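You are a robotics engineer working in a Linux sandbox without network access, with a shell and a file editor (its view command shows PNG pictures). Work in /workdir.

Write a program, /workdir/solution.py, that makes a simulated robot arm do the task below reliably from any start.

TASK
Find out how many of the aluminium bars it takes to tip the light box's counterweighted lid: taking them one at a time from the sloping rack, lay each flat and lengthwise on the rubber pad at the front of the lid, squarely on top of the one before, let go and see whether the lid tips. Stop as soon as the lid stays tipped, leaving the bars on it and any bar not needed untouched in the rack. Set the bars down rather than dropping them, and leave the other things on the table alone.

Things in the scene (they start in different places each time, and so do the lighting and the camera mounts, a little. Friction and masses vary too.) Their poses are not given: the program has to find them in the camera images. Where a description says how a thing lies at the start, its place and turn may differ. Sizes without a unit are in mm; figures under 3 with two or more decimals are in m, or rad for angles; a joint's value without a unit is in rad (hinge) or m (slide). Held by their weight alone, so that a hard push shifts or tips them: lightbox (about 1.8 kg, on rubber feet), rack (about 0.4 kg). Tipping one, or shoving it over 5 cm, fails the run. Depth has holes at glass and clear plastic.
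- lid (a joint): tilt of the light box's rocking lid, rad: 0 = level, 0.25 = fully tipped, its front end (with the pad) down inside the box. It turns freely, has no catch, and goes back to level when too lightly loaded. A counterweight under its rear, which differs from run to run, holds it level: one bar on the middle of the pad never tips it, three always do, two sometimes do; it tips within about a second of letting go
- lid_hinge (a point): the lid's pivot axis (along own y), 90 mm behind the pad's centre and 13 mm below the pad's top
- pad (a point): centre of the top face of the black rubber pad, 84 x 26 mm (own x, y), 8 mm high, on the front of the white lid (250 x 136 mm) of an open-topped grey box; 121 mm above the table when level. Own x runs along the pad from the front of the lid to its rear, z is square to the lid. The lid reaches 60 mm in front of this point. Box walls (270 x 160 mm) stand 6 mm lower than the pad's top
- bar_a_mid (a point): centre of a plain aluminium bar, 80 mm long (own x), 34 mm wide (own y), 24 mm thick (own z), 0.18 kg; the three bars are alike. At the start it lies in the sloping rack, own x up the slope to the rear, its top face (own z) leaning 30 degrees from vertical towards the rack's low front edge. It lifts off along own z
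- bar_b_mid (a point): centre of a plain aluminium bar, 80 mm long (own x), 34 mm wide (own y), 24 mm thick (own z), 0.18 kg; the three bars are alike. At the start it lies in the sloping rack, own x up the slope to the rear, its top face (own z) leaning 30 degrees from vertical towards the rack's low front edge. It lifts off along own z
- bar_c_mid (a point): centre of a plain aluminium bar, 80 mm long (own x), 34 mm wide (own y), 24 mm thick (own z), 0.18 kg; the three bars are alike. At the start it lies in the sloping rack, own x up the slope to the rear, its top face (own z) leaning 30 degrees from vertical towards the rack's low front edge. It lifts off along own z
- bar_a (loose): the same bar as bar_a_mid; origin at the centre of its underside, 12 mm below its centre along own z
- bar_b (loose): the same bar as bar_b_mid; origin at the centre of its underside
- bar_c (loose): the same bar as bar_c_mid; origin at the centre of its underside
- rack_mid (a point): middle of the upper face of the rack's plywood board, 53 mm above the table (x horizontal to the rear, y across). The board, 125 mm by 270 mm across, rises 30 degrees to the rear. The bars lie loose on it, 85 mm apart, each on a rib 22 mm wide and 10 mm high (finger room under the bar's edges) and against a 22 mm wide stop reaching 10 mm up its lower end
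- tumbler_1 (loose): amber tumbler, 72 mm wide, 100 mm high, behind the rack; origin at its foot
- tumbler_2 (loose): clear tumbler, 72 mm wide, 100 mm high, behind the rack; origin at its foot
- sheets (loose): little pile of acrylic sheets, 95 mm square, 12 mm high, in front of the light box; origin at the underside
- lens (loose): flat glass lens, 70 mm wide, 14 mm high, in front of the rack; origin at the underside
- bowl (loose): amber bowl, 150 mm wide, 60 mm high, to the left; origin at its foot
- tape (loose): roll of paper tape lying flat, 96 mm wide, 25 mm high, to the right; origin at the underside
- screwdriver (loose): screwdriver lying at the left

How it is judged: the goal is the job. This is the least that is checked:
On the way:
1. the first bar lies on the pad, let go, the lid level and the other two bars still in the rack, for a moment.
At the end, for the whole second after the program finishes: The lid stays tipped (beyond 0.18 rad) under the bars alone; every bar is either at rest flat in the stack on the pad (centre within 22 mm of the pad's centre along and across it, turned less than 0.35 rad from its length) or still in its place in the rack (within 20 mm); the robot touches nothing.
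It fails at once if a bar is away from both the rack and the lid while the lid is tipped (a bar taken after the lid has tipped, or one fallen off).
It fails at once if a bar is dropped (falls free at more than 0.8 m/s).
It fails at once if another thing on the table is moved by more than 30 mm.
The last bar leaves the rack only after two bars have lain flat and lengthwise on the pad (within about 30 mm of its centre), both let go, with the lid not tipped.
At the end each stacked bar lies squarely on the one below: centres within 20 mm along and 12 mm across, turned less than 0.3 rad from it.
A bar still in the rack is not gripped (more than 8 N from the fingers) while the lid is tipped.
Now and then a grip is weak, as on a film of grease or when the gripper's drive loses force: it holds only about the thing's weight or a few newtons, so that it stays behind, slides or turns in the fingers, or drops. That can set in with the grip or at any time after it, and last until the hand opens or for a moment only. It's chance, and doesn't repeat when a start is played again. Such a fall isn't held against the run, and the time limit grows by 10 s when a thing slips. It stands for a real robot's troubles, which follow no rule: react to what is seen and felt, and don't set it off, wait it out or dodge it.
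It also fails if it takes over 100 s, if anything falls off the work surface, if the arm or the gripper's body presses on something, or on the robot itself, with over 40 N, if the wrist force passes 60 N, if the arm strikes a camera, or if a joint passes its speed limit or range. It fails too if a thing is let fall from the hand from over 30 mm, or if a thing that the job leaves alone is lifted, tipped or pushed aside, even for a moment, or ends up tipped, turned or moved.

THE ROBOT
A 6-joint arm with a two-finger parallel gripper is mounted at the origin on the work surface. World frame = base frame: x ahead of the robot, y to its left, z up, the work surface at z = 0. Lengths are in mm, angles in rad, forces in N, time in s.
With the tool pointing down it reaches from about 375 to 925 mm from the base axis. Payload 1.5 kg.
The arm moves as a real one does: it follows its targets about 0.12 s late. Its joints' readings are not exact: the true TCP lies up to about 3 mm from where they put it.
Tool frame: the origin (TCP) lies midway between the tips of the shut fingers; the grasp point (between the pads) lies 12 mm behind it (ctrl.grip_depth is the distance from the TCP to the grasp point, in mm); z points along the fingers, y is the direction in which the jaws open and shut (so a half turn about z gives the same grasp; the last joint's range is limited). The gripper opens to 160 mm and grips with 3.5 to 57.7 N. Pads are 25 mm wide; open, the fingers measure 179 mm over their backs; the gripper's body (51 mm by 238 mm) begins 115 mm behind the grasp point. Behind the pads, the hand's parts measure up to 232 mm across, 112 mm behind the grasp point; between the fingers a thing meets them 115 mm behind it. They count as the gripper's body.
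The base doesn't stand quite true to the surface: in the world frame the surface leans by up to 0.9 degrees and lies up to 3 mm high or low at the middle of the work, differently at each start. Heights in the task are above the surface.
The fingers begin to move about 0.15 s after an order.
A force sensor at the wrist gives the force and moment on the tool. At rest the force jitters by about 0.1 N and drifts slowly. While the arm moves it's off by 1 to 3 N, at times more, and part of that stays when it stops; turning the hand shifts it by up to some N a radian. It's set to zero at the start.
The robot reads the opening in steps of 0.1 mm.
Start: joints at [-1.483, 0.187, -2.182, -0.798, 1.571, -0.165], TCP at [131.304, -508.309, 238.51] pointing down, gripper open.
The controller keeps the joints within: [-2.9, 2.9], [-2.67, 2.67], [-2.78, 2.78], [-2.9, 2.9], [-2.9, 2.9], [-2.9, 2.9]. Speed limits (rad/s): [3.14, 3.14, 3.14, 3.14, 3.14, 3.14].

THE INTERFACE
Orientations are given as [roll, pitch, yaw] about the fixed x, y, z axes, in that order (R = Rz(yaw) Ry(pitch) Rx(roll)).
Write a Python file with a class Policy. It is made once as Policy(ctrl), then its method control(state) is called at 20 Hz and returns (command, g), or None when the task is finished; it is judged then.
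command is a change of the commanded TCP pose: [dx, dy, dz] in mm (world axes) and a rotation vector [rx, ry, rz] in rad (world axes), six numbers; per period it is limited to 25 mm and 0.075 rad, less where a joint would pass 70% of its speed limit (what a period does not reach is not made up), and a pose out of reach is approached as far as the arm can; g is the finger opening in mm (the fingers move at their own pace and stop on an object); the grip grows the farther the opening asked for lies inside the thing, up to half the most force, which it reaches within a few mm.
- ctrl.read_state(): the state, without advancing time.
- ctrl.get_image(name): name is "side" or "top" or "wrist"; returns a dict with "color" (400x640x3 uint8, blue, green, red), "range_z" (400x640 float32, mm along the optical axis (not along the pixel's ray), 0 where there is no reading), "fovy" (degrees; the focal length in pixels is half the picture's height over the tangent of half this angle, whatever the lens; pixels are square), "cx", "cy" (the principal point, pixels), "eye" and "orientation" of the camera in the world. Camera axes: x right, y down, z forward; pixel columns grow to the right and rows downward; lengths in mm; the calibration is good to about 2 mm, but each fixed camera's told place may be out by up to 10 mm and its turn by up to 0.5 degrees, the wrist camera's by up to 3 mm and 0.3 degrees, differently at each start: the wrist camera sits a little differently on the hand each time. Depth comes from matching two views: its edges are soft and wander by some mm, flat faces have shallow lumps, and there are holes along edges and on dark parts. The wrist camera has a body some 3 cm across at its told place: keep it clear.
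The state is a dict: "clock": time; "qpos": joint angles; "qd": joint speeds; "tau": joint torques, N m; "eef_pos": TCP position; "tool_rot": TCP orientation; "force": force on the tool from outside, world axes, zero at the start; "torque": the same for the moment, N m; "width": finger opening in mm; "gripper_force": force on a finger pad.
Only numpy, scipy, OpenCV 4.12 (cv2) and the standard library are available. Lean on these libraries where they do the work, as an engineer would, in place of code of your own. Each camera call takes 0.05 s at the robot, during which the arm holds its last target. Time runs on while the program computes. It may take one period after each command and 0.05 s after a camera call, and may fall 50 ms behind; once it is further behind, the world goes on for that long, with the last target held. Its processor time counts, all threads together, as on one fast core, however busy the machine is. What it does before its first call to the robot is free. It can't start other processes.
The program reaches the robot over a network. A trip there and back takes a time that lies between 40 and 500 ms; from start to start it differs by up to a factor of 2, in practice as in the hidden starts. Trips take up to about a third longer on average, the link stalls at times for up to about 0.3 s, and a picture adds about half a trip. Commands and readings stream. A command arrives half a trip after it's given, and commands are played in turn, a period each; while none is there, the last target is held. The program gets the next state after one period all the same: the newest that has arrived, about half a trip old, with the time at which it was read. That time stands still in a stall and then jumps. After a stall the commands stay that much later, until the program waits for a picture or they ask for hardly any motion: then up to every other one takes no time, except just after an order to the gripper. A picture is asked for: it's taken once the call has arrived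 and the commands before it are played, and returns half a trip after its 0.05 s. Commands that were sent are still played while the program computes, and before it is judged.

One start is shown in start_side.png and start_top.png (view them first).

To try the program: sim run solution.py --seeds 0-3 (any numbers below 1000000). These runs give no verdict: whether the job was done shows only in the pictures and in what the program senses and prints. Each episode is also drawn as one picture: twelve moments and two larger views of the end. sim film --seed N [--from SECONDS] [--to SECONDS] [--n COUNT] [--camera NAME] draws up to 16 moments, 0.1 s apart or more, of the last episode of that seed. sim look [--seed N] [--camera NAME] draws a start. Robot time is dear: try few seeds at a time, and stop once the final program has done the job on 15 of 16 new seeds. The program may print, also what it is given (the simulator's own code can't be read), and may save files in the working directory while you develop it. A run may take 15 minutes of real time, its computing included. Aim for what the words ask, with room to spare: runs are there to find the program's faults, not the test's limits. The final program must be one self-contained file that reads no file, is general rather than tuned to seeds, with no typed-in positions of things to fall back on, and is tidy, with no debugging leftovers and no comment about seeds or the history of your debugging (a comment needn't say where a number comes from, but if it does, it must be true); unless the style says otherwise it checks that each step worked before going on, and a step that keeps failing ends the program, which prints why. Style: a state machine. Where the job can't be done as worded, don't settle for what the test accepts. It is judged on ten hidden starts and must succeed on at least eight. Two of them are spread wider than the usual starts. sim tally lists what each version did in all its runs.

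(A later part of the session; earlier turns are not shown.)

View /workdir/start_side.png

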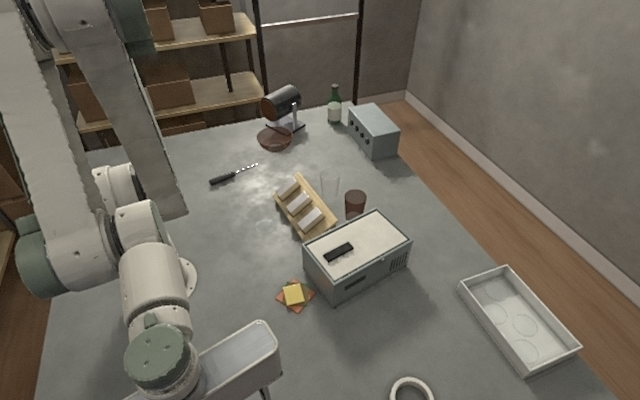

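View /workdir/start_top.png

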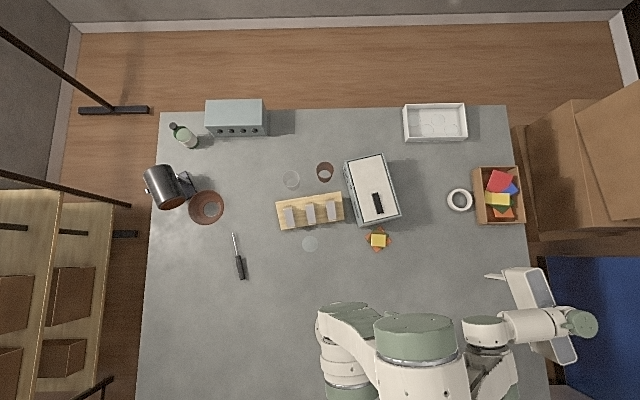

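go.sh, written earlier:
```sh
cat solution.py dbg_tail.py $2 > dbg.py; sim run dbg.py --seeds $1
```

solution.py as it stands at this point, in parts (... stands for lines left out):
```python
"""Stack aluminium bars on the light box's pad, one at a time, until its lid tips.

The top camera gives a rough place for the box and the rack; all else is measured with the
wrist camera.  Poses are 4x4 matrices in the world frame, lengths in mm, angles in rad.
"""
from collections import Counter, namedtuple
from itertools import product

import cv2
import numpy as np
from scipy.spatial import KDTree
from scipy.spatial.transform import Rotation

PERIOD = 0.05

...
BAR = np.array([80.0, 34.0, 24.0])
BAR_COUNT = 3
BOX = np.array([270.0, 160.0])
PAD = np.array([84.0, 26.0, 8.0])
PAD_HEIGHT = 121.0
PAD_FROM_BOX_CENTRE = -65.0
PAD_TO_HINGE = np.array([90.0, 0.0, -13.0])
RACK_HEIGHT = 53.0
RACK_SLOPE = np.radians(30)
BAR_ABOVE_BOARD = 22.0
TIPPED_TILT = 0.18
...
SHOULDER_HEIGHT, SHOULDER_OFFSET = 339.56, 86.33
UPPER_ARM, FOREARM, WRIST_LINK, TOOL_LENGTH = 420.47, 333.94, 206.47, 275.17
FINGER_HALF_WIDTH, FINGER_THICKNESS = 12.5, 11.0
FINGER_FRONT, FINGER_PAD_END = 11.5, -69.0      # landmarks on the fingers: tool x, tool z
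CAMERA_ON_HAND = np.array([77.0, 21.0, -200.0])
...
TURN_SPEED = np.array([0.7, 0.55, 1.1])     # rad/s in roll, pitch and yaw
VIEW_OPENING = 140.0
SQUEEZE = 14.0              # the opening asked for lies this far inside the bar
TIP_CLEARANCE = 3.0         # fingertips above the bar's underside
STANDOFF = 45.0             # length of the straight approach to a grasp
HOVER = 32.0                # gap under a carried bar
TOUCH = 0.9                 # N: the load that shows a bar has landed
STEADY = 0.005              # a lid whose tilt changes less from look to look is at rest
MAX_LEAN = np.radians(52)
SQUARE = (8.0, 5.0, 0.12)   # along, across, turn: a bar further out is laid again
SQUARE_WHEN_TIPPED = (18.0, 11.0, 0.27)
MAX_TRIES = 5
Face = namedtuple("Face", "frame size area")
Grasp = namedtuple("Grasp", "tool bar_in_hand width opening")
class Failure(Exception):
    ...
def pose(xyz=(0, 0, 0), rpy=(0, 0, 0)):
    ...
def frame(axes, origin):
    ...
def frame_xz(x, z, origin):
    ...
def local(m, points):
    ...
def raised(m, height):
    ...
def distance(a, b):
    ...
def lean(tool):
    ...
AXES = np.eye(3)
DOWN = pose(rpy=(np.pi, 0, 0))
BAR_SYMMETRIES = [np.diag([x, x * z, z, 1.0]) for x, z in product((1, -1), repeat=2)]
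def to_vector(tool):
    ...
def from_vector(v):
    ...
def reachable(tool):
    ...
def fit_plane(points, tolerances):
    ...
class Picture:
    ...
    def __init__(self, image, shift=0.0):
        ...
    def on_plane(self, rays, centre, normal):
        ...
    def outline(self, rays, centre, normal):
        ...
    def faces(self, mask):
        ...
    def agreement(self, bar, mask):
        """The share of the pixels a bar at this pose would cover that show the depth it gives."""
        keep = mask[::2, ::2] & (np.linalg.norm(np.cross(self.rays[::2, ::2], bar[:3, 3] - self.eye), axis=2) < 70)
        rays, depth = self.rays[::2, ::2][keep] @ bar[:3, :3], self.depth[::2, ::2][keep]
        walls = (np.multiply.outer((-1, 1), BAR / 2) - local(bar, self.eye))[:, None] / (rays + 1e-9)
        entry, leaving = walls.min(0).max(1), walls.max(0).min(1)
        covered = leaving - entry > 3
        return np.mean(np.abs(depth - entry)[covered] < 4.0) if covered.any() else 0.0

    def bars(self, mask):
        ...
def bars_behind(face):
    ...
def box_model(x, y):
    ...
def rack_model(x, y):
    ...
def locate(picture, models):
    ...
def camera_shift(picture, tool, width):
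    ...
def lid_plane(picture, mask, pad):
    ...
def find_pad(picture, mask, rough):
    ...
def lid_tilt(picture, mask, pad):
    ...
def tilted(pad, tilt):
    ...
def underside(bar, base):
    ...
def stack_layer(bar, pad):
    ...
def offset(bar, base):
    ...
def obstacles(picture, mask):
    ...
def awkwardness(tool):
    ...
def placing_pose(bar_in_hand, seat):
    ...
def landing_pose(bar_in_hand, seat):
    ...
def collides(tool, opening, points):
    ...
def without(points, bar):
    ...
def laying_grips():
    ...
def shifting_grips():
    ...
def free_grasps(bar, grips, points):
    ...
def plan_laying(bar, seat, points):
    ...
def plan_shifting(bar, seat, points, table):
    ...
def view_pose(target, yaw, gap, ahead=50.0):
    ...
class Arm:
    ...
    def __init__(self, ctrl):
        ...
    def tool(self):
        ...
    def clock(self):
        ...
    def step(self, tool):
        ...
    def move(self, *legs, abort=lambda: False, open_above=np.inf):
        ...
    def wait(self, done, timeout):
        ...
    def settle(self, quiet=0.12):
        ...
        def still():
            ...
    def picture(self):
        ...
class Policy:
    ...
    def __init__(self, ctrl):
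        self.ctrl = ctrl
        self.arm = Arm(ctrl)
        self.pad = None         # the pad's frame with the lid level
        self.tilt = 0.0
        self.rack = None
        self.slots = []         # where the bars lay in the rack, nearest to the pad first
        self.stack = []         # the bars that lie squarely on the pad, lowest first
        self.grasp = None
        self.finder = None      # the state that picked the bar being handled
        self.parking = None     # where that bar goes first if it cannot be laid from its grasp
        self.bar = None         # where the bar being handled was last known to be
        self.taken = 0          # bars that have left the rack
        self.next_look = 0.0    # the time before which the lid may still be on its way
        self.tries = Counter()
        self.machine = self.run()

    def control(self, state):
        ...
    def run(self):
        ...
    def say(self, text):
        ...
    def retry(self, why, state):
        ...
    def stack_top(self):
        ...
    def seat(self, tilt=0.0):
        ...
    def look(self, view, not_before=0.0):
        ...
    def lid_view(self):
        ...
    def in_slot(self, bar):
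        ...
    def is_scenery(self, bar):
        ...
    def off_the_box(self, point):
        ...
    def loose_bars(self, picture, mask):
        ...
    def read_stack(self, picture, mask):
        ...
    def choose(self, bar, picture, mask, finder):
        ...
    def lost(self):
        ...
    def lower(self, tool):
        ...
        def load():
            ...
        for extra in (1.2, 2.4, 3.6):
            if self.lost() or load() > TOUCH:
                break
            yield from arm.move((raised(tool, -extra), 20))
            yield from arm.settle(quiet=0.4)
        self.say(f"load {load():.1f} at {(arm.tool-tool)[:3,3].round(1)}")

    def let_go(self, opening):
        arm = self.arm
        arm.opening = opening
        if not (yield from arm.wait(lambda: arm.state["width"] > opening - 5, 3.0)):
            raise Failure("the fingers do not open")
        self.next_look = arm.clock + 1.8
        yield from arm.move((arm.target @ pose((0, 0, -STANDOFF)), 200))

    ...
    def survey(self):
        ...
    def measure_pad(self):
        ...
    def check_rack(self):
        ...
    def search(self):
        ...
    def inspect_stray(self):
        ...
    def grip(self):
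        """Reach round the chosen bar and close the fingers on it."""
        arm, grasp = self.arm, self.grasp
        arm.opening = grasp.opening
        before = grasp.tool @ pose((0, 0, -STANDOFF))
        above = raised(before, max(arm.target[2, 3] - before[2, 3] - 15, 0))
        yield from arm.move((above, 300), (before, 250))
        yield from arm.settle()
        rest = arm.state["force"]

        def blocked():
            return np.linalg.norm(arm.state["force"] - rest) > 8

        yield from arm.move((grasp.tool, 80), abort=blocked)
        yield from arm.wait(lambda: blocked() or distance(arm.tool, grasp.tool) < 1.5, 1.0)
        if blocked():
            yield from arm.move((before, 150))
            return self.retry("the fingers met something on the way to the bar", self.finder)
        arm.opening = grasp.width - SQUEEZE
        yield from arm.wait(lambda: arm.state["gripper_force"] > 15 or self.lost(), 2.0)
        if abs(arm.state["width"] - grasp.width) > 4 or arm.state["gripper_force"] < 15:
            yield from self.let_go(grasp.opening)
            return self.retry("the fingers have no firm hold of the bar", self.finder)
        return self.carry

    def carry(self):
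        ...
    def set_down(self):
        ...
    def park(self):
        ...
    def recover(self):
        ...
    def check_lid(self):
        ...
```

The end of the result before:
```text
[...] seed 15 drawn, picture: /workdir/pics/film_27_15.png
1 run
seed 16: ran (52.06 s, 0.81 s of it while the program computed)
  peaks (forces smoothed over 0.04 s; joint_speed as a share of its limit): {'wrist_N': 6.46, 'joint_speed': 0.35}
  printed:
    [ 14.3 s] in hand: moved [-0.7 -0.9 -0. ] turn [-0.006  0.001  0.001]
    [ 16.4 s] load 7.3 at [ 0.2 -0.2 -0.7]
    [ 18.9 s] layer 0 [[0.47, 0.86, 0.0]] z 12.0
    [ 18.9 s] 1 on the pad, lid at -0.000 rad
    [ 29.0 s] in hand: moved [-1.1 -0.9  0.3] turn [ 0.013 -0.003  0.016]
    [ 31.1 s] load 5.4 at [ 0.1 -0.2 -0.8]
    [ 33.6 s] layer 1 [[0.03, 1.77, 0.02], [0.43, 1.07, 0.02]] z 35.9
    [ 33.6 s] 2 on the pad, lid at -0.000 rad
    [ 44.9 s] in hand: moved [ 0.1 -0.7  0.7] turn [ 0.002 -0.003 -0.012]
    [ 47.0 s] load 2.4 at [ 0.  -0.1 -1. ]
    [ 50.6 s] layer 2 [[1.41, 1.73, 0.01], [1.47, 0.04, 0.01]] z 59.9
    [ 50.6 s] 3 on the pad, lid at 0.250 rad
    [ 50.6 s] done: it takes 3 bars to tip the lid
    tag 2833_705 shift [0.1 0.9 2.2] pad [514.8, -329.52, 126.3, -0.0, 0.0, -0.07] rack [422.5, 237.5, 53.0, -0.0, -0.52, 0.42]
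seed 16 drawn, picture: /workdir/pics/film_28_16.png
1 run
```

```bash
cd /workdir; sed -i 's/^OFF=12/OFF=30/; s/33.85/33.97/; s/(6,12,20)/(12,25,40)/' i2.py; sh go.sh 17 i2.py
```

```text
seed 17: stopped at 54.08 s: the force at the wrist passed 60 N (54.08 s, 0.89 s of it while the program computed)
  peaks (forces smoothed over 0.04 s; joint_speed as a share of its limit): {'wrist_N': 62.98, 'joint_speed': 0.53}
  printed:
    [ 13.7 s] the bar slipped from the fingers
    [ 17.4 s] a bar lies astray at [432. -94.  11.]
    [ 25.8 s] in hand: moved [-0.3 -0.7 -0.2] turn [-0.     0.003 -0.001]
    [ 27.3 s] load 3.1 at [0.2 0.1 0.3]
    [ 29.8 s] layer 0 [[0.45, 0.1, 0.02]] z 12.1
    [ 29.8 s] 1 on the pad, lid at 0.000 rad
    [ 37.9 s] the bar slipped from the fingers
    [ 47.0 s] the bar slipped from the fingers
    [ 51.2 s] a bar lies astray at [ 383. -217.   15.]
seed 17 drawn, picture: /workdir/pics/film_29_17.png
1 run
```

```bash
cd /workdir; sim film --seed 17 --from 50 --to 54.1 --n 12 --camera side; sim film --seed 17 --from 50 --to 54.1 --n 12 --camera wrist
```

View /workdir/pics/film_29_17.png

```text
picture: /workdir/pics/part_3_17.png
picture: /workdir/pics/part_4_17.png
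```

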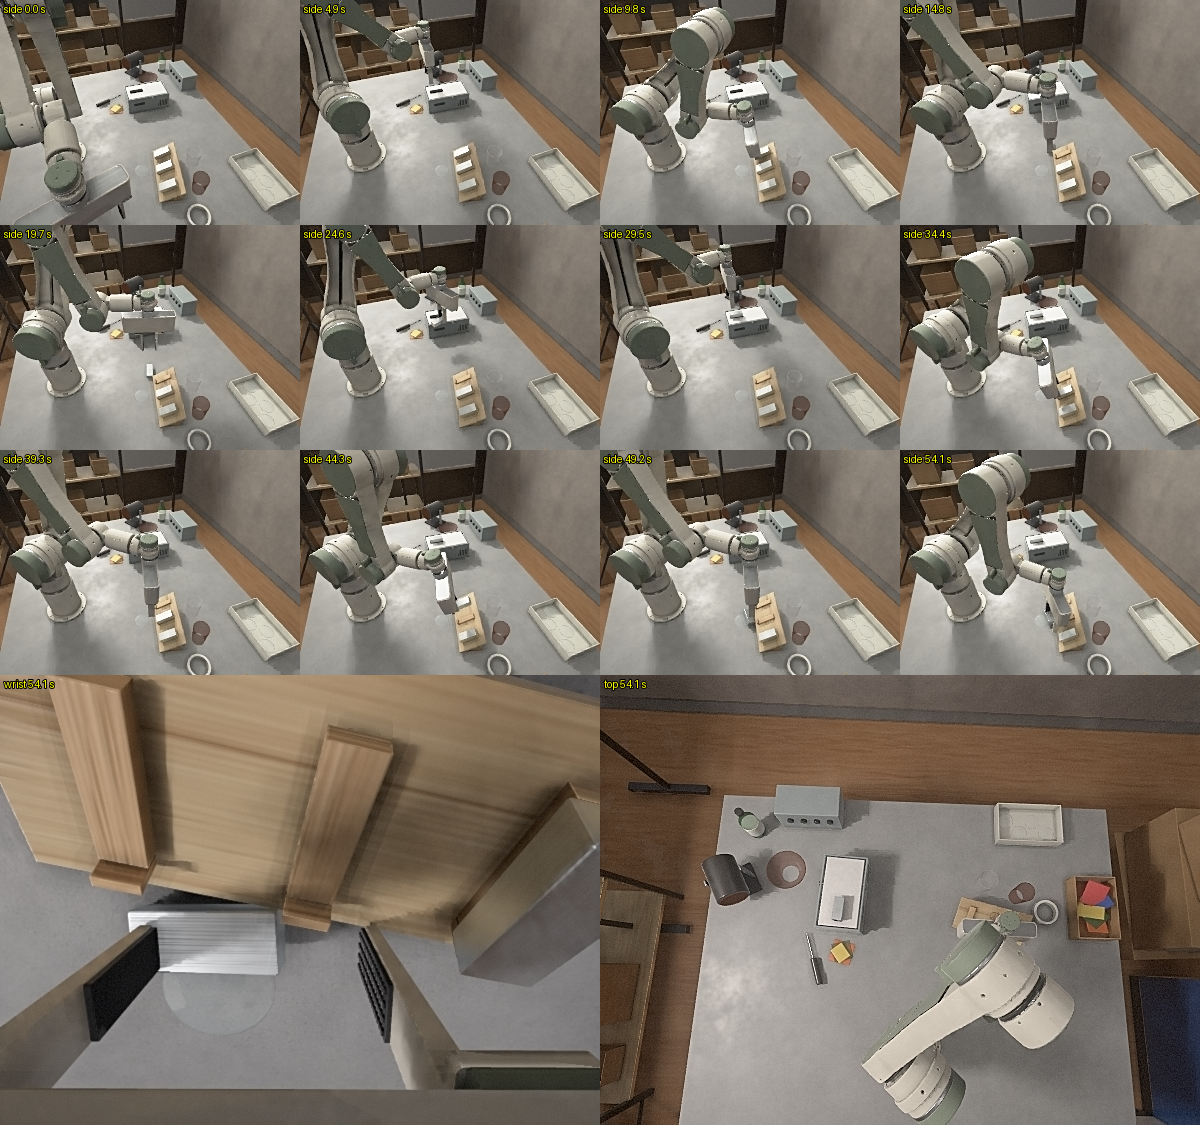

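```bash
cd /workdir; sed -i 's/arm.move((grasp.tool, 80), abort=blocked)/arm.move((grasp.tool, 45), abort=blocked)/' solution.py
cat > i2.py <<'E'

_P2=Policy
class Policy(_P2):
    def carry(s):
        k=len(s.stack); a=(0.45,-0.4,0.6)[k]
        s.grasp=s.grasp._replace(bar_in_hand=pose(((8,-10,0)[k],0,-(5,0,6)[k]),(0,a,0))@s.grasp.bar_in_hand)
        return (yield from super().carry())
E
sh go.sh 16 i2.py
```

```text
seed 16: ran (65.07 s, 0.89 s of it while the program computed)
  peaks (forces smoothed over 0.04 s; joint_speed as a share of its limit): {'wrist_N': 5.76, 'joint_speed': 0.37}
  printed:
    [ 15.4 s] in hand: moved [-5.5 -0.8  4.6] turn [-0.038 -0.447  0.007]
    [ 18.3 s] load 4.6 at [ 0.2 -0.1 -0.8]
    [ 20.9 s] layer 0 [[1.44, 0.81, 0.02]] z 12.0
    [ 20.9 s] 1 on the pad, lid at 0.000 rad
    [ 31.5 s] in hand: moved [ 7.8 -0.8 -0.1] turn [0.021 0.395 0.014]
    [ 34.2 s] load 4.2 at [ 0.2 -0.1 -0.9]
    [ 36.8 s] layer 1 [[1.02, 1.02, 0.03], [0.39, 0.26, 0.01]] z 35.9
    [ 36.8 s] 2 on the pad, lid at 0.000 rad
    [ 46.0 s] the bar slipped from the fingers
    [ 56.9 s] in hand: moved [ 3.7 -0.9  5.3] turn [-0.043 -0.595  0.002]
    [ 60.2 s] load 2.7 at [ 0.1 -0.1 -1. ]
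    [ 63.6 s] layer 2 [[2.13, 1.68, 0.01], [1.1, 0.74, 0.04]] z 60.1
    [ 63.6 s] 3 on the pad, lid at 0.251 rad
    [ 63.6 s] done: it takes 3 bars to tip the lid
    tag 2833_705 shift [0.1 0.9 2.2] pad [514.8, -329.52, 126.3, -0.0, 0.0, -0.07] rack [422.5, 237.5, 53.0, -0.0, -0.52, 0.42]
seed 16 drawn, picture: /workdir/pics/film_30_16.png
1 run
```

```bash
cd /workdir; python3 - <<'E'
import re
s=open('solution.py').read()
s='\n'.join(l for l in s.split('\n') if not re.search(r'self\.say\(f"(in hand|load|layer)',l))
def rep(a,b):
    global s
    assert s.count(a)==1,(s.count(a),a); s=s.replace(a,b)
rep('''        keep = mask[::2, ::2] & (np.linalg.norm(np.cross(self.rays[::2, ::2], bar[:3, 3] - self.eye), axis=2) < 70)
        rays, depth = self.rays[::2, ::2][keep] @ bar[:3, :3], self.depth[::2, ::2][keep]
        walls = (np.multiply.outer((-1, 1), BAR / 2) - local(bar, self.eye))[:, None] / (rays + 1e-9)
''','''        rays, depth, mask = self.rays[::2, ::2], self.depth[::2, ::2], mask[::2, ::2]
        keep = mask & (np.linalg.norm(np.cross(rays, bar[:3, 3] - self.eye), axis=2) < 70)
        rays, depth = rays[keep] @ bar[:3, :3], depth[keep]
        walls = (np.array([-BAR, BAR]) / 2 - local(bar, self.eye))[:, None] / (rays + 1e-9)
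''')
rep('''wrist camera.  Poses are 4x4 matrices in the world frame, lengths in mm, angles in rad.
''','''wrist camera.  Poses are 4x4 matrices in the world frame, lengths in mm, angles in rad.

States:  survey -> measure_pad -> check_rack -> grip -> carry -> set_down -> check_lid,
which ends the job or goes back to check_rack.  A slip leads to recover, and a bar that has
fallen is fetched by way of search, inspect_stray and, if it is hemmed in, park.
''')
rep('''        self.tilt = 0.0
''','''        self.tilt = 0.0         # the lid's, as last seen
''')
rep('''    def let_go(self, opening):
''','''    def let_go(self, opening):
        """Open the fingers and draw them back along their length."""
''')
open('solution.py','w').write(s)
E
awk 'length>100{print FILENAME": "FNR}' solution.py; cat solution.py
```

```bash
cd /workdir; sim run solution.py --seeds 100-107
```

```text
"""Stack aluminium bars on the light box's pad, one at a time, until its lid tips.

The top camera gives a rough place for the box and the rack; all else is measured with the
wrist camera.  Poses are 4x4 matrices in the world frame, lengths in mm, angles in rad.

States:  survey -> measure_pad -> check_rack -> grip -> carry -> set_down -> check_lid,
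which ends the job or goes back to check_rack.  A slip leads to recover, and a bar that has
fallen is fetched by way of search, inspect_stray and, if it is hemmed in, park.
"""
from collections import Counter, namedtuple
from itertools import product

import cv2
import numpy as np
from scipy.spatial import KDTree
from scipy.spatial.transform import Rotation

PERIOD = 0.05

# The things.
BAR = np.array([80.0, 34.0, 24.0])
BAR_COUNT = 3
BOX = np.array([270.0, 160.0])
PAD = np.array([84.0, 26.0, 8.0])
PAD_HEIGHT = 121.0
PAD_FROM_BOX_CENTRE = -65.0
PAD_TO_HINGE = np.array([90.0, 0.0, -13.0])
RACK_HEIGHT = 53.0
RACK_SLOPE = np.radians(30)
BAR_ABOVE_BOARD = 22.0
TIPPED_TILT = 0.18

# The arm and the hand.
SHOULDER_HEIGHT, SHOULDER_OFFSET = 339.56, 86.33
UPPER_ARM, FOREARM, WRIST_LINK, TOOL_LENGTH = 420.47, 333.94, 206.47, 275.17
FINGER_HALF_WIDTH, FINGER_THICKNESS = 12.5, 11.0
FINGER_FRONT, FINGER_PAD_END = 11.5, -69.0      # landmarks on the fingers: tool x, tool z
CAMERA_ON_HAND = np.array([77.0, 21.0, -200.0])

# How the job is done.
TURN_SPEED = np.array([0.7, 0.55, 1.1])     # rad/s in roll, pitch and yaw
VIEW_OPENING = 140.0
SQUEEZE = 14.0              # the opening asked for lies this far inside the bar
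TIP_CLEARANCE = 3.0         # fingertips above the bar's underside
STANDOFF = 45.0             # length of the straight approach to a grasp
HOVER = 32.0                # gap under a carried bar
TOUCH = 0.9                 # N: the load that shows a bar has landed
STEADY = 0.005              # a lid whose tilt changes less from look to look is at rest
MAX_LEAN = np.radians(52)
SQUARE = (8.0, 5.0, 0.12)   # along, across, turn: a bar further out is laid again
SQUARE_WHEN_TIPPED = (18.0, 11.0, 0.27)
MAX_TRIES = 5

Face = namedtuple("Face", "frame size area")
Grasp = namedtuple("Grasp", "tool bar_in_hand width opening")


class Failure(Exception):
    """A step that cannot be completed."""


# ---------------------------------------------------------------- geometry

def pose(xyz=(0, 0, 0), rpy=(0, 0, 0)):
    return frame(Rotation.from_euler("xyz", rpy).as_matrix(), xyz)


def frame(axes, origin):
    m = np.eye(4)
    m[:3, :3], m[:3, 3] = axes, origin
    return m


def frame_xz(x, z, origin):
    """The frame with the given z axis and its x axis as near to x as can be."""
    y = np.cross(z, x)
    y /= np.linalg.norm(y)
    return frame(np.column_stack([np.cross(y, z), y, z]), origin)


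def local(m, points):
    """World points in the frame m."""
    return (points - m[:3, 3]) @ m[:3, :3]


def raised(m, height):
    return pose((0, 0, height)) @ m


def distance(a, b):
    return np.linalg.norm(a[:3, 3] - b[:3, 3])


def lean(tool):
    return np.arccos(np.clip(-tool[2, 2], -1, 1))


AXES = np.eye(3)
DOWN = pose(rpy=(np.pi, 0, 0))
BAR_SYMMETRIES = [np.diag([x, x * z, z, 1.0]) for x, z in product((1, -1), repeat=2)]


def to_vector(tool):
    """Position, and roll, pitch and yaw counted from pointing straight down."""
    return np.r_[tool[:3, 3], Rotation.from_matrix((tool @ DOWN)[:3, :3]).as_euler("xyz")]


def from_vector(v):
    return pose(v[:3], v[3:]) @ DOWN


def reachable(tool):
    """Whether the arm takes this pose with room to its joint limits and above the things."""
    axis = tool[:3, 2]
    wrist = tool[:3, 3] - TOOL_LENGTH * axis
    radius = np.hypot(*wrist[:2])
    if lean(tool) > MAX_LEAN or radius < 250:
        return False
    base = np.arctan2(wrist[1], wrist[0]) - np.arcsin(SHOULDER_OFFSET / radius)
    yaw = to_vector(tool)[5]
    if max(abs(yaw), abs(yaw - base)) > 2.3:
        return False
    outward = np.array([np.cos(base), np.sin(base), 0])
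    pitch = np.arctan2(-axis[2], axis @ outward)
    out = wrist @ outward - WRIST_LINK * np.sin(pitch)
    up = wrist[2] - WRIST_LINK * np.cos(pitch)
    span = np.hypot(out, up - SHOULDER_HEIGHT)
    cos_elbow = (span ** 2 - UPPER_ARM ** 2 - FOREARM ** 2) / (2 * UPPER_ARM * FOREARM)
    return np.cos(2.65) < cos_elbow < np.cos(0.45) and min(up, wrist[2]) > 185


def fit_plane(points, tolerances):
    """Centre and unit normal (pointing up) of a plane, trimming outliers step by step."""
    kept = points
    for tolerance in tolerances:
        centre = kept.mean(0)
        normal = np.linalg.eigh(np.cov(kept.T))[1][:, 0]
        error = np.abs((points - centre) @ normal)
        kept = points[error < max(tolerance, np.median(error))]
    return centre, normal * np.sign(normal[2])


# ---------------------------------------------------------------- perception

class Picture:
    """A colour and depth picture as world points; shift corrects the camera's told place."""

    def __init__(self, image, shift=0.0):
        self.depth = depth = cv2.medianBlur(image["range_z"], 3)
        rows, cols = depth.shape
        focal = rows / 2 / np.tan(np.radians(image["fovy"]) / 2)
        u, v = np.meshgrid(np.arange(cols) - image["cx"], np.arange(rows) - image["cy"])
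        axes = Rotation.from_euler("xyz", image["orientation"]).as_matrix()
        self.rays = (np.dstack([u / focal, v / focal, np.ones_like(u)]) @ axes.T).astype("f4")
        self.eye = (image["eye"] + shift).astype("f4")
        self.points = self.eye + self.rays * depth[..., None]
        self.valid = depth > 0
        self.grey = cv2.cvtColor(image["color"], cv2.COLOR_BGR2GRAY)

    def on_plane(self, rays, centre, normal):
        return self.eye + rays * ((centre - self.eye) @ normal / (rays @ normal))[:, None]

    def outline(self, rays, centre, normal):
        """Frame (x along the long side) and size of the rectangle the rays cover on a plane."""
        plane = frame_xz(AXES[np.argmin(np.abs(normal))], normal, centre)
        flat = local(plane, self.on_plane(rays, centre, normal))[:, :2]
        middle, size, angle = cv2.minAreaRect(flat.astype("f4"))
        turn = np.radians(angle) + (np.pi / 2 if size[0] < size[1] else 0)
        return plane @ pose((*middle, 0), (0, 0, turn)), np.sort(size)[::-1]

    def faces(self, mask):
        """The small flat faces among the masked pixels that stand out from their surroundings."""
        smooth = cv2.GaussianBlur(self.points, (0, 0), 1.3)
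        normals = np.cross(cv2.Sobel(smooth, -1, 1, 0), cv2.Sobel(smooth, -1, 0, 1))
        normals /= np.linalg.norm(normals, axis=2, keepdims=True) + 1e-9
        flat = np.linalg.norm(cv2.blur(normals, (5, 5)), axis=2) > 0.985
        facing = np.abs(np.einsum("ijk,ijk->ij", normals, self.rays)) > 0.4
        seeds = cv2.morphologyEx((flat & facing & mask).astype("u1"), cv2.MORPH_OPEN,
                                 np.ones((5, 5)))
        _, labels, stats, _ = cv2.connectedComponentsWithStats(seeds, connectivity=4)
        found = []
        for k, (x, y, w, h, area) in enumerate(stats):
            if k == 0 or not 80 < area < 16000:
                continue
            window = np.s_[max(y - 25, 0):y + h + 25, max(x - 25, 0):x + w + 25]
            points, seed = self.points[window], labels[window] == k
            centre, normal = fit_plane(points[seed], (1.0, 0.8, 0.8))
            near = (np.abs((points - centre) @ normal) < 2.0) & mask[window]
            near = cv2.morphologyEx(near.astype("u1"), cv2.MORPH_OPEN, np.ones((7, 7)))
            parts = cv2.connectedComponents(near, connectivity=4)[1]
            overlap = parts[seed & (parts > 0)]
            if len(overlap) == 0:
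                continue
            region = parts == np.bincount(overlap).argmax()
            normal *= np.sign((self.eye - centre) @ normal)
            ring = (cv2.dilate(region.astype("u1"), np.ones((15, 15))) > 0) & ~region & mask[window]
            if not ring.any() or np.mean((points[ring] - centre) @ normal < -2) < 0.5:
                continue
            where, size = self.outline(self.rays[window][region], centre, normal)
            found.append(Face(where, size, region.sum()))
        return found

    def agreement(self, bar, mask):
        """The share of the pixels a bar at this pose would cover that show the depth it gives."""
        rays, depth, mask = self.rays[::2, ::2], self.depth[::2, ::2], mask[::2, ::2]
        keep = mask & (np.linalg.norm(np.cross(rays, bar[:3, 3] - self.eye), axis=2) < 70)
        rays, depth = rays[keep] @ bar[:3, :3], depth[keep]
        walls = (np.array([-BAR, BAR]) / 2 - local(bar, self.eye))[:, None] / (rays + 1e-9)
        entry, leaving = walls.min(0).max(1), walls.max(0).min(1)
        covered = leaving - entry > 3
        return np.mean(np.abs(depth - entry)[covered] < 4.0) if covered.any() else 0.0

    def bars(self, mask):
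        """Poses of the bars that show a whole face, the best seen first."""
        guesses = [(self.agreement(bar, mask), face.area, bar)
                   for face in self.faces(mask) for bar in bars_behind(face)]
        found = []
        for agreement, _, bar in sorted(guesses, key=lambda g: -g[0] * g[1]):
            if agreement > 0.62 and all(distance(bar, other) > 20 for other in found):
                found.append(bar)
        return found


def bars_behind(face):
    """The poses of a bar that this could be a face of."""
    for long, short, deep in ((0, 1, 2), (0, 2, 1), (1, 2, 0)):
        if (np.abs(face.size - BAR[[long, short]] + 1) < (8, 7)).all():
            axes = np.zeros((3, 3))
            axes[:, [long, short, deep]] = face.frame[:3, :3]
            axes[:, short] *= np.linalg.det(axes)
            yield frame(axes, face.frame[:3, 3] - face.frame[:3, 2] * BAR[deep] / 2)


def box_model(x, y):
    """Heights of the light box about its centre, and where they count."""
    outside = np.maximum(abs(x) - BOX[0] / 2, abs(y) - BOX[1] / 2)
    return (PAD_HEIGHT - 7) * (outside < 0), outside < 20


def rack_model(x, y):
    """Heights of the full rack about its centre, and where they count."""
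    board = (abs(x) < 54) & (abs(y) < 135)
    bars = (abs(x + 15) < 35) & (abs(y) < 102) & (abs((y + 42.5) % 85 - 42.5) < 17)
    heights = board * (RACK_HEIGHT + x * np.tan(RACK_SLOPE)) + bars * 34 / np.cos(RACK_SLOPE)
    return heights, (abs(x) < 70) & (abs(y) < 145)


def locate(picture, models):
    """Match height models to the table top within reach: (pose, rms misfit) for each."""
    cell, corner, shape, half = 5.0, np.array([150.0, -700.0]), (180, 280), 37
    points = picture.points[picture.valid]
    cells = np.floor((points[:, :2] - corner) / cell).astype(int)
    inside = ((cells >= 0) & (cells < shape)).all(1)
    points, cells = points[inside], cells[inside]
    centre, normal = fit_plane(points[np.abs(points[:, 2]) < 30][::7], (12, 6, 4, 4))
    heights = np.zeros(shape, "f4")
    np.maximum.at(heights, tuple(cells.T), np.minimum((points - centre) @ normal, 200))
    x, y = np.mgrid[-half:half + 1, -half:half + 1] * cell
    results = []
    for model in models:
        fits = []
        for yaw in np.radians(np.arange(-72, 73, 4)):
            c, s = np.cos(yaw), np.sin(yaw)
            template, mask = (a.astype("f4") for a in model(x * c + y * s, y * c - x * s))
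            misfit = cv2.matchTemplate(heights, template, cv2.TM_SQDIFF, mask=mask) / mask.sum()
            least, _, (col, row), _ = cv2.minMaxLoc(misfit)
            fits.append((least, yaw, *(corner + (np.array([row, col]) + half + 0.5) * cell)))
        least, yaw, *place = min(fits)
        results.append((pose((*place, 0), (0, 0, yaw)), np.sqrt(max(least, 0))))
    return results


def camera_shift(picture, tool, width):
    """Correction to the wrist camera's place, in tool axes, from where it sees the fingers."""
    x, y, z = local(tool, picture.points[picture.valid]).T
    middles = [np.median(y[(abs(y - side * width / 2) < 5) & (abs(x) < 7) & (abs(z + 35) < 20)])
               for side in (-1, 1)]
    dy = np.mean(middles)
    out = abs(y - dy) - width / 2
    dx = np.median(x[(out > 4) & (out < 9) & (abs(x - FINGER_FRONT) < 6) & (abs(z + 55) < 30)])
    dx -= FINGER_FRONT
    dz = np.median(z[(abs(out - 1.5) < 0.7) & (abs(x - dx) < 8) & (abs(z - FINGER_PAD_END) < 7)])
    dz -= FINGER_PAD_END
    return -np.clip(np.nan_to_num([dx, dy, dz]), -3.5, 3.5)


def lid_plane(picture, mask, pad):
    """Centre and normal of the lid, from the part that lies round and behind the pad."""
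    points = picture.points[mask][::3]
    x, y, z = local(pad, points).T
    lid = (x > -30) & (x < 165) & (abs(y) < 50) & ((x > 60) | (abs(y) > 30)) & (abs(z + 8) < 38)
    if lid.sum() < 500:
        raise Failure("the lid is not in view")
    return fit_plane(points[lid], (8, 4, 2, 1.5, 1, 1, 1))


def find_pad(picture, mask, rough):
    """The pad's frame: a dark rectangle on the white lid near the rough pose, or None."""
    centre, normal = lid_plane(picture, mask, rough)
    height = (picture.points - centre) @ normal
    white = np.median(picture.grey[mask & (np.abs(height) < 2)])
    dark = (picture.grey < 0.6 * white) & ((np.abs(height - PAD[2]) < 3.5) | ~picture.valid)
    dark = cv2.morphologyEx(dark.astype("u1"), cv2.MORPH_CLOSE, np.ones((3, 3)))
    dark = cv2.morphologyEx(dark, cv2.MORPH_OPEN, np.ones((9, 9)))
    _, labels, stats, _ = cv2.connectedComponentsWithStats(dark)
    for k in np.flatnonzero((stats[:, 4] > 1000) & (stats[:, 4] < 10000)):
        pad, size = picture.outline(picture.rays[labels == k], centre + PAD[2] * normal, normal)
        if distance(pad, rough) < 45 and (np.abs(size - PAD[:2]) < 8).all():
            return frame_xz(pad[:3, 0] * np.sign(pad[:3, 0] @ rough[:3, 0]), normal, pad[:3, 3])
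    return None


def lid_tilt(picture, mask, pad):
    normal = pad[:3, :3].T @ lid_plane(picture, mask, pad)[1]
    return np.arctan2(-normal[0], normal[2])


def tilted(pad, tilt):
    """The pad's frame with the lid turned from level about its hinge."""
    return pad @ pose(PAD_TO_HINGE, (0, -tilt, 0)) @ pose(-PAD_TO_HINGE)


def underside(bar, base):
    """Height of a bar's lowest corner in the frame base."""
    own = np.linalg.inv(base) @ bar
    return own[2, 3] - np.abs(own[2, :3]) @ BAR / 2


def stack_layer(bar, pad):
    """Which layer over the pad a bar lies flat in, counted from 0, or None."""
    own = np.linalg.inv(pad) @ bar
    layer = round(own[2, 3] / BAR[2] - 0.5)
    flat = abs(own[2, 2]) > np.cos(0.12) and abs(own[2, 3] - BAR[2] * (layer + 0.5)) < 4
    return layer if flat and layer >= 0 and (np.abs(own[:2, 3]) < (45, 25)).all() else None


def offset(bar, base):
    """How far a bar lies from square on a base: along, across and turn."""
    own = np.linalg.inv(base) @ bar
    return abs(own[0, 3]), abs(own[1, 3]), np.arcsin(min(abs(own[1, 0]), 1))


def obstacles(picture, mask):
    """Points the hand must keep off: what is seen, and glass, which shows as holes in depth."""
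< truncated lines 345-610 >
..., view)
                     if tool[2, 3] < floor] + [view]
            yield from arm.move(*((tool, 400) for tool in stops), open_above=floor - 10)
        yield from arm.settle()
        yield from arm.wait(lambda: arm.clock > not_before, 3.0)
        picture = arm.picture()
        return picture, picture.valid & (local(arm.tool, picture.points)[..., 2] > 12)

    def lid_view(self):
        target = self.pad[:3, 3] + (0, 0, BAR[2] * (len(self.stack) + 1))
        return view_pose(target, to_vector(self.pad @ DOWN)[5], 85, ahead=30)

    def in_slot(self, bar):
        return any(distance(bar, slot) < 12 and abs(bar[:3, 2] @ slot[:3, 2]) > 0.97
                   for slot in self.slots)

    def is_scenery(self, bar):
        """The pad, a rib and the like pass for the face of a bar sunk in what they stand on."""
        x, y, z = local(tilted(self.pad, self.tilt), bar[:3, 3])
        in_box = abs(x + PAD_FROM_BOX_CENTRE) < BOX[0] / 2 and abs(y) < BOX[1] / 2 and z < -4
        in_board = any((np.abs(local(slot, bar[:3, 3]) - (0, 0, -29)) < (20, 12, 8)).all()
                       for slot in self.slots)
        return in_box or in_board or underside(bar, self.pad) < -PAD_HEIGHT - 8

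    def off_the_box(self, point):
        """The horizontal direction away from the box for a point close beside it, else zero."""
        own = local(self.pad, point)[:2] + (PAD_FROM_BOX_CENTRE, 0)
        out = own - np.clip(own, -BOX / 2, BOX / 2)
        gap = np.linalg.norm(out)
        return self.pad[:3, :2] @ out / gap if 0 < gap < 60 else np.zeros(3)

    def loose_bars(self, picture, mask):
        """The bars in view that are neither in the stack nor in their places in the rack."""
        lid_motion = tilted(self.pad, self.tilt) @ np.linalg.inv(self.pad)
        found = [bar for bar in picture.bars(mask)
                 if not self.in_slot(bar) and not self.is_scenery(bar)
                 and all(distance(bar, lid_motion @ laid) > 14 for laid in self.stack)]
        return sorted(found, key=lambda bar: distance(bar, self.bar))

    def read_stack(self, picture, mask):
        """Bring the stack up to date from a view of the lid; return the bars that lie askew."""
        pad = tilted(self.pad, self.tilt)
        x, y, z = local(pad, picture.points[mask]).T
        over_pad = z[(abs(x) < 25) & (abs(y) < 8) & (z > -5)]
        if len(over_pad):
            del self.stack[round(np.percentile(over_pad, 80) / BAR[2]):]
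        limits = SQUARE_WHEN_TIPPED if self.tilt > TIPPED_TILT else SQUARE
        on_lid = [bar for bar in picture.bars(mask)
                  if (np.abs(local(pad, bar[:3, 3]) - (65, 0, 45)) < (140, 85, 50)).all()]
        askew = []
        for bar in sorted(on_lid, key=lambda bar: local(pad, bar[:3, 3])[2]):
            layer = stack_layer(bar, pad)
            if layer is not None and layer <= len(self.stack):
                del self.stack[layer:]
                level = self.pad @ np.linalg.inv(pad) @ bar
                if all(np.less(offset(level, base), limits).all()
                       for base in [self.pad] + self.stack[-1:]):
                    self.stack.append(level)
                    continue
            askew.append(bar)
        return askew

    def choose(self, bar, picture, mask, finder):
        """Plan how to take a bar that the state finder has seen; return the next state."""
        self.bar, self.finder, self.parking = bar, finder, None
        points = obstacles(picture, mask)
        self.grasp = plan_laying(bar, self.seat(), points)
        if self.grasp is None:
            table = self.pad @ pose((0, 0, -PAD_HEIGHT))
            self.grasp, self.parking = plan_shifting(bar, self.seat(), points, table)
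        if self.grasp is None:
            return self.retry("the bar offers no free grasp", finder)
        return self.grip

    def lost(self):
        return self.arm.state["width"] < self.grasp.width - 6

    def lower(self, tool):
        """Lower the held bar to this tool pose, and a little further if it is not felt to land."""
        arm = self.arm
        hanging = arm.state["force"][2]

        def load():
            return arm.state["force"][2] - hanging

        yield from arm.move((raised(tool, 9), 70), (tool, 20),
                            abort=lambda: self.lost() or load() > 5)
        yield from arm.settle(quiet=0.25)
        for extra in (1.2, 2.4, 3.6):
            if self.lost() or load() > TOUCH:
                break
            yield from arm.move((raised(tool, -extra), 20))
            yield from arm.settle(quiet=0.4)

    def let_go(self, opening):
        """Open the fingers and draw them back along their length."""
        arm = self.arm
        arm.opening = opening
        if not (yield from arm.wait(lambda: arm.state["width"] > opening - 5, 3.0)):
            raise Failure("the fingers do not open")
        self.next_look = arm.clock + 1.8
        yield from arm.move((arm.target @ pose((0, 0, -STANDOFF)), 200))

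    # ------------------------------------------------------------ states

    def survey(self):
        """Find the box and the rack roughly, and swing round the base towards the box."""
        arm = self.arm
        top = Picture(self.ctrl.get_image("top"))
        (box, box_misfit), (rack, rack_misfit) = locate(top, (box_model, rack_model))
        if box_misfit > 50 or rack_misfit > 35:
            return self.retry("the box or the rack is not to be seen", self.survey)
        self.pad = box @ pose((PAD_FROM_BOX_CENTRE, 0, PAD_HEIGHT))
        self.rack = rack @ pose((0, 0, RACK_HEIGHT), (0, -RACK_SLOPE, 0))
        arm.opening = VIEW_OPENING
        view = self.lid_view()
        via = (to_vector(arm.target) + to_vector(view)) / 2
        via[:2] *= max(1, 480 / np.hypot(*via[:2]))
        yield from arm.move((from_vector(via), 450), (view, 450))
        yield from arm.settle(quiet=0.6)
        arm.target = arm.tool
        return self.measure_pad

    def measure_pad(self):
        """Calibrate the wrist camera on the fingers and find the pad exactly."""
        arm = self.arm
        arm.camera_shift = np.zeros(3)
        picture, mask = yield from self.look(self.lid_view())
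        arm.camera_shift = camera_shift(picture, arm.tool, arm.state["width"])
        pad = find_pad(picture, mask, self.pad)
        if pad is None:
            return self.retry("the pad is not to be seen", self.measure_pad)
        self.pad = pose(arm.tool[:3, :3] @ arm.camera_shift) @ pad
        return self.check_rack

    def check_rack(self):
        """Count the bars in the rack; take the next one if all the others are accounted for."""
        middle = self.rack @ pose((0, 0, BAR_ABOVE_BOARD))
        view = view_pose(middle[:3, 3], to_vector(self.rack @ DOWN)[5], 115, ahead=55)
        picture, mask = yield from self.look(view)
        bars = sorted(picture.bars(mask), key=lambda bar: distance(bar, self.pad))
        if not self.slots:
            bars = [bar for bar in bars
                    if (np.abs(local(middle, bar[:3, 3])) < (35, 125, 18)).all()]
            if len(bars) != BAR_COUNT:
                return self.retry("not all the bars are to be seen in the rack", self.check_rack)
            self.slots = bars
        waiting = [bar for bar in bars if self.in_slot(bar)]
        self.taken = BAR_COUNT - len(waiting)
        if self.taken > len(self.stack):
            strays = self.loose_bars(picture, mask)
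            if strays:
                self.bar = strays[0]
                return self.inspect_stray
            return self.search
        return self.choose(waiting[0], picture, mask, self.check_rack)

    def search(self):
        """Look for a missing bar between box and rack, where it was lost, and round about."""
        side = np.sign(local(self.pad, self.rack[:3, 3])[1])
        places = [self.pad @ pose((10, 140 * side, 0)), self.bar, self.pad @ pose((-140, 0, 0)),
                  self.rack @ pose((-130, 0, 0)), self.pad @ pose((10, -140 * side, 0)),
                  self.pad @ pose((190, 140 * side, 0))]
        for place in places:
            spot = np.r_[place[:2, 3], 30.0]
            spot[:2] *= np.clip(np.hypot(*spot[:2]), 440, 800) / np.hypot(*spot[:2])
            view = view_pose(spot, np.arctan2(spot[1], spot[0]), self.stack_top() + 40)
            picture, mask = yield from self.look(view)
            strays = self.loose_bars(picture, mask)
            if strays:
                self.bar = strays[0]
                return self.inspect_stray
        return self.retry("a bar is missing", self.check_lid)

    def inspect_stray(self):
        """Take a close look at a stray bar from right above it."""
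        spot = self.bar[:3, 3] + 40 * self.off_the_box(self.bar[:3, 3])
        gap = max(100, self.stack_top() + 55 - spot[2])
        picture, mask = yield from self.look(view_pose(spot, np.arctan2(spot[1], spot[0]), gap, 60))
        strays = self.loose_bars(picture, mask)
        if not strays:
            return self.retry("the stray bar is not where it was seen", self.search)
        self.say(f"a bar lies astray at {np.round(strays[0][:3, 3])}")
        return self.choose(strays[0], picture, mask, self.inspect_stray)

    def grip(self):
        """Reach round the chosen bar and close the fingers on it."""
        arm, grasp = self.arm, self.grasp
        arm.opening = grasp.opening
        before = grasp.tool @ pose((0, 0, -STANDOFF))
        above = raised(before, max(arm.target[2, 3] - before[2, 3] - 15, 0))
        yield from arm.move((above, 300), (before, 250))
        yield from arm.settle()
        rest = arm.state["force"]

        def blocked():
            return np.linalg.norm(arm.state["force"] - rest) > 8

        yield from arm.move((grasp.tool, 45), abort=blocked)
        yield from arm.wait(lambda: blocked() or distance(arm.tool, grasp.tool) < 1.5, 1.0)
        if blocked():
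            yield from arm.move((before, 150))
            return self.retry("the fingers met something on the way to the bar", self.finder)
        arm.opening = grasp.width - SQUEEZE
        yield from arm.wait(lambda: arm.state["gripper_force"] > 15 or self.lost(), 2.0)
        if abs(arm.state["width"] - grasp.width) > 4 or arm.state["gripper_force"] < 15:
            yield from self.let_go(grasp.opening)
            return self.retry("the fingers have no firm hold of the bar", self.finder)
        return self.carry

    def carry(self):
        """Lift the bar off and bring it over its seat, or over the place where it is parked."""
        arm, in_hand = self.arm, self.grasp.bar_in_hand
        self.taken = max(self.taken, len(self.stack) + 1)
        if self.parking is None:
            hover = raised(placing_pose(in_hand, self.seat()), HOVER)
        else:
            hover = raised(self.parking @ np.linalg.inv(in_hand), self.stack_top() + 15)
        off = (self.rack[:3, 2] if self.in_slot(self.bar)
               else AXES[2] + 0.45 * self.off_the_box(self.bar[:3, 3]))
        lifted = pose(30 * off) @ arm.target
        high = raised(lifted, max(hover[2, 3] - lifted[2, 3], 0))
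        if not (yield from arm.move((lifted, 80), (high, 250), (hover, 330), abort=self.lost)):
            return self.recover
        return self.set_down if self.parking is None else self.park

    def set_down(self):
        """See how the bar sits in the fingers, lower it flat on to its seat and let go."""
        arm, grasp = self.arm, self.grasp
        yield from arm.settle()
        picture = arm.picture()
        if self.lost():
            return self.recover
        x, y, z = np.moveaxis(local(arm.tool, picture.points), 2, 0)
        hand = (z < -75) | ((abs(y) > grasp.width / 2 - 1) & (abs(x) < 16) & (z < 3))
        self.tilt = lid_tilt(picture, picture.valid & (z > 12), self.pad)
        held = [bar for bar in self.loose_bars(picture, picture.valid & ~hand)
                if distance(bar, arm.tool) < 45]
        if not held:
            self.say("the bar is felt but not seen in the fingers: laying it as it was gripped")
        in_hand = np.linalg.inv(arm.tool) @ held[0] if held else grasp.bar_in_hand
        self.bar = self.seat(self.tilt)
        tool = landing_pose(in_hand, self.bar)
        if tool is None:
            raise Failure("the bar has turned too far in the fingers to be laid")
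        yield from self.lower(tool)
        if self.lost():
            return self.recover
        yield from self.let_go(grasp.width + (28 if grasp.width < BAR[0] else 60))
        return self.check_lid

    def park(self):
        """Put a bar that was hemmed in down on open table, to take it anew."""
        tool = self.parking @ np.linalg.inv(self.grasp.bar_in_hand)
        yield from self.arm.move((raised(tool, HOVER), 250), abort=self.lost)
        yield from self.arm.settle()
        if not self.lost():
            yield from self.lower(tool)
        if self.lost():
            return self.recover
        self.bar = self.parking
        yield from self.let_go(self.grasp.opening)
        return self.retry("the bar had to be moved to open table first", self.inspect_stray)

    def recover(self):
        """The bar has left the fingers: back off, and look first where it most likely is."""
        hand = self.arm.tool
        yield from self.let_go(self.grasp.opening)
        if distance(hand, self.pad) < 170 and hand[2, 3] > self.pad[2, 3] - 20:
            state = self.check_lid
        elif distance(hand, self.grasp.tool) < 90:
            state = self.finder
        else:
            self.bar, state = hand, self.check_rack
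        return self.retry("the bar slipped from the fingers", state)

    def check_lid(self):
        """See whether the lid has tipped and whether the top bar lies squarely on the stack."""
        picture, mask = yield from self.look(self.lid_view(), not_before=self.next_look)
        before, self.tilt = self.tilt, lid_tilt(picture, mask, self.pad)
        if abs(self.tilt - before) > STEADY:
            self.next_look = self.arm.clock + 0.8
            self.tries["moving lid"] += 1
            if self.tries["moving lid"] > 20:
                raise Failure("the lid does not come to rest")
            return self.check_lid
        askew = self.read_stack(picture, mask)
        if askew:
            return self.retry("a bar lies askew on the lid",
                              self.choose(askew[-1], picture, mask, self.check_lid))
        self.say(f"{len(self.stack)} on the pad, lid at {self.tilt:.3f} rad")
        if self.tilt > TIPPED_TILT:
            if len(self.stack) < self.taken:
                return self.retry("the lid is tipped but a bar is not on the stack", self.search)
            self.say(f"done: it takes {len(self.stack)} bars to tip the lid")
            return None
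        if len(self.stack) == BAR_COUNT:
            self.next_look = self.arm.clock + 1.0
            return self.retry("the lid is not tipped under all the bars", self.check_lid)
        return self.check_rack
```

```text
seed 100: ran (54.41 s, 0.84 s of it while the program computed)
  peaks (forces smoothed over 0.04 s; joint_speed as a share of its limit): {'wrist_N': 7.26, 'joint_speed': 0.44}
  printed:
    [ 19.8 s] 1 on the pad, lid at -0.000 rad
    [ 35.1 s] 2 on the pad, lid at 0.015 rad
    [ 53.0 s] 3 on the pad, lid at 0.251 rad
    [ 53.0 s] done: it takes 3 bars to tip the lid
seed 101: ran (50.96 s, 0.87 s of it while the program computed)
  peaks (forces smoothed over 0.04 s; joint_speed as a share of its limit): {'wrist_N': 4.34, 'joint_speed': 0.41}
  printed:
    [ 18.7 s] 1 on the pad, lid at 0.000 rad
    [ 33.4 s] 2 on the pad, lid at -0.000 rad
    [ 49.6 s] 3 on the pad, lid at 0.250 rad
    [ 49.6 s] done: it takes 3 bars to tip the lid
seed 102: ran (34.02 s, 0.62 s of it while the program computed)
  peaks (forces smoothed over 0.04 s; joint_speed as a share of its limit): {'wrist_N': 4.7, 'joint_speed': 0.44}
  printed:
    [ 17.7 s] 1 on the pad, lid at 0.000 rad
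    [ 32.6 s] 2 on the pad, lid at 0.250 rad
    [ 32.6 s] done: it takes 2 bars to tip the lid
seed 103: ran (53.13 s, 0.82 s of it while the program computed)
  peaks (forces smoothed over 0.04 s; joint_speed as a share of its limit): {'wrist_N': 5.19, 'joint_speed': 0.4}
  printed:
    [ 19.4 s] 1 on the pad, lid at 0.000 rad
    [ 33.9 s] 2 on the pad, lid at 0.000 rad
    [ 51.7 s] 3 on the pad, lid at 0.250 rad
    [ 51.7 s] done: it takes 3 bars to tip the lid
seed 104: ran (56.5 s, 0.84 s of it while the program computed)
  peaks (forces smoothed over 0.04 s; joint_speed as a share of its limit): {'wrist_N': 4.11, 'joint_speed': 0.48}
  printed:
    [ 13.3 s] the bar slipped from the fingers
    [ 25.7 s] 1 on the pad, lid at 0.000 rad
    [ 39.5 s] 2 on the pad, lid at 0.000 rad
    [ 55.1 s] 3 on the pad, lid at 0.250 rad
    [ 55.1 s] done: it takes 3 bars to tip the lid
seed 105: ran (54.05 s, 0.81 s of it while the program computed)
  peaks (forces smoothed over 0.04 s; joint_speed as a share of its limit): {'wrist_N': 5.5, 'joint_speed': 0.39}
  printed:
    [ 20.5 s] 1 on the pad, lid at -0.000 rad
    [ 34.6 s] 2 on the pad, lid at -0.000 rad
    [ 52.7 s] 3 on the pad, lid at 0.249 rad
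    [ 52.7 s] done: it takes 3 bars to tip the lid
seed 106: ran (34.33 s, 0.53 s of it while the program computed)
  peaks (forces smoothed over 0.04 s; joint_speed as a share of its limit): {'wrist_N': 5.72, 'joint_speed': 0.43}
  printed:
    [ 17.9 s] 1 on the pad, lid at 0.000 rad
    [ 32.9 s] 2 on the pad, lid at 0.250 rad
    [ 32.9 s] done: it takes 2 bars to tip the lid
seed 107: ran (37.14 s, 0.63 s of it while the program computed)
  peaks (forces smoothed over 0.04 s; joint_speed as a share of its limit): {'wrist_N': 4.44, 'joint_speed': 0.34}
  printed:
    [ 19.4 s] 1 on the pad, lid at 0.001 rad
    [ 35.7 s] 2 on the pad, lid at 0.250 rad
    [ 35.7 s] done: it takes 2 bars to tip the lid
seed 100 drawn, picture: /workdir/pics/film_38_100.png
seed 101 drawn, picture: /workdir/pics/film_38_101.png
seed 102 drawn, picture: /workdir/pics/film_38_102.png
seed 103 drawn, picture: /workdir/pics/film_38_103.png
seed 104 drawn, picture: /workdir/pics/film_38_104.png
seed 105 drawn, picture: /workdir/pics/film_38_105.png
seed 106 drawn, picture: /workdir/pics/film_38_106.png
seed 107 drawn, picture: /workdir/pics/film_38_107.png
8 run
```

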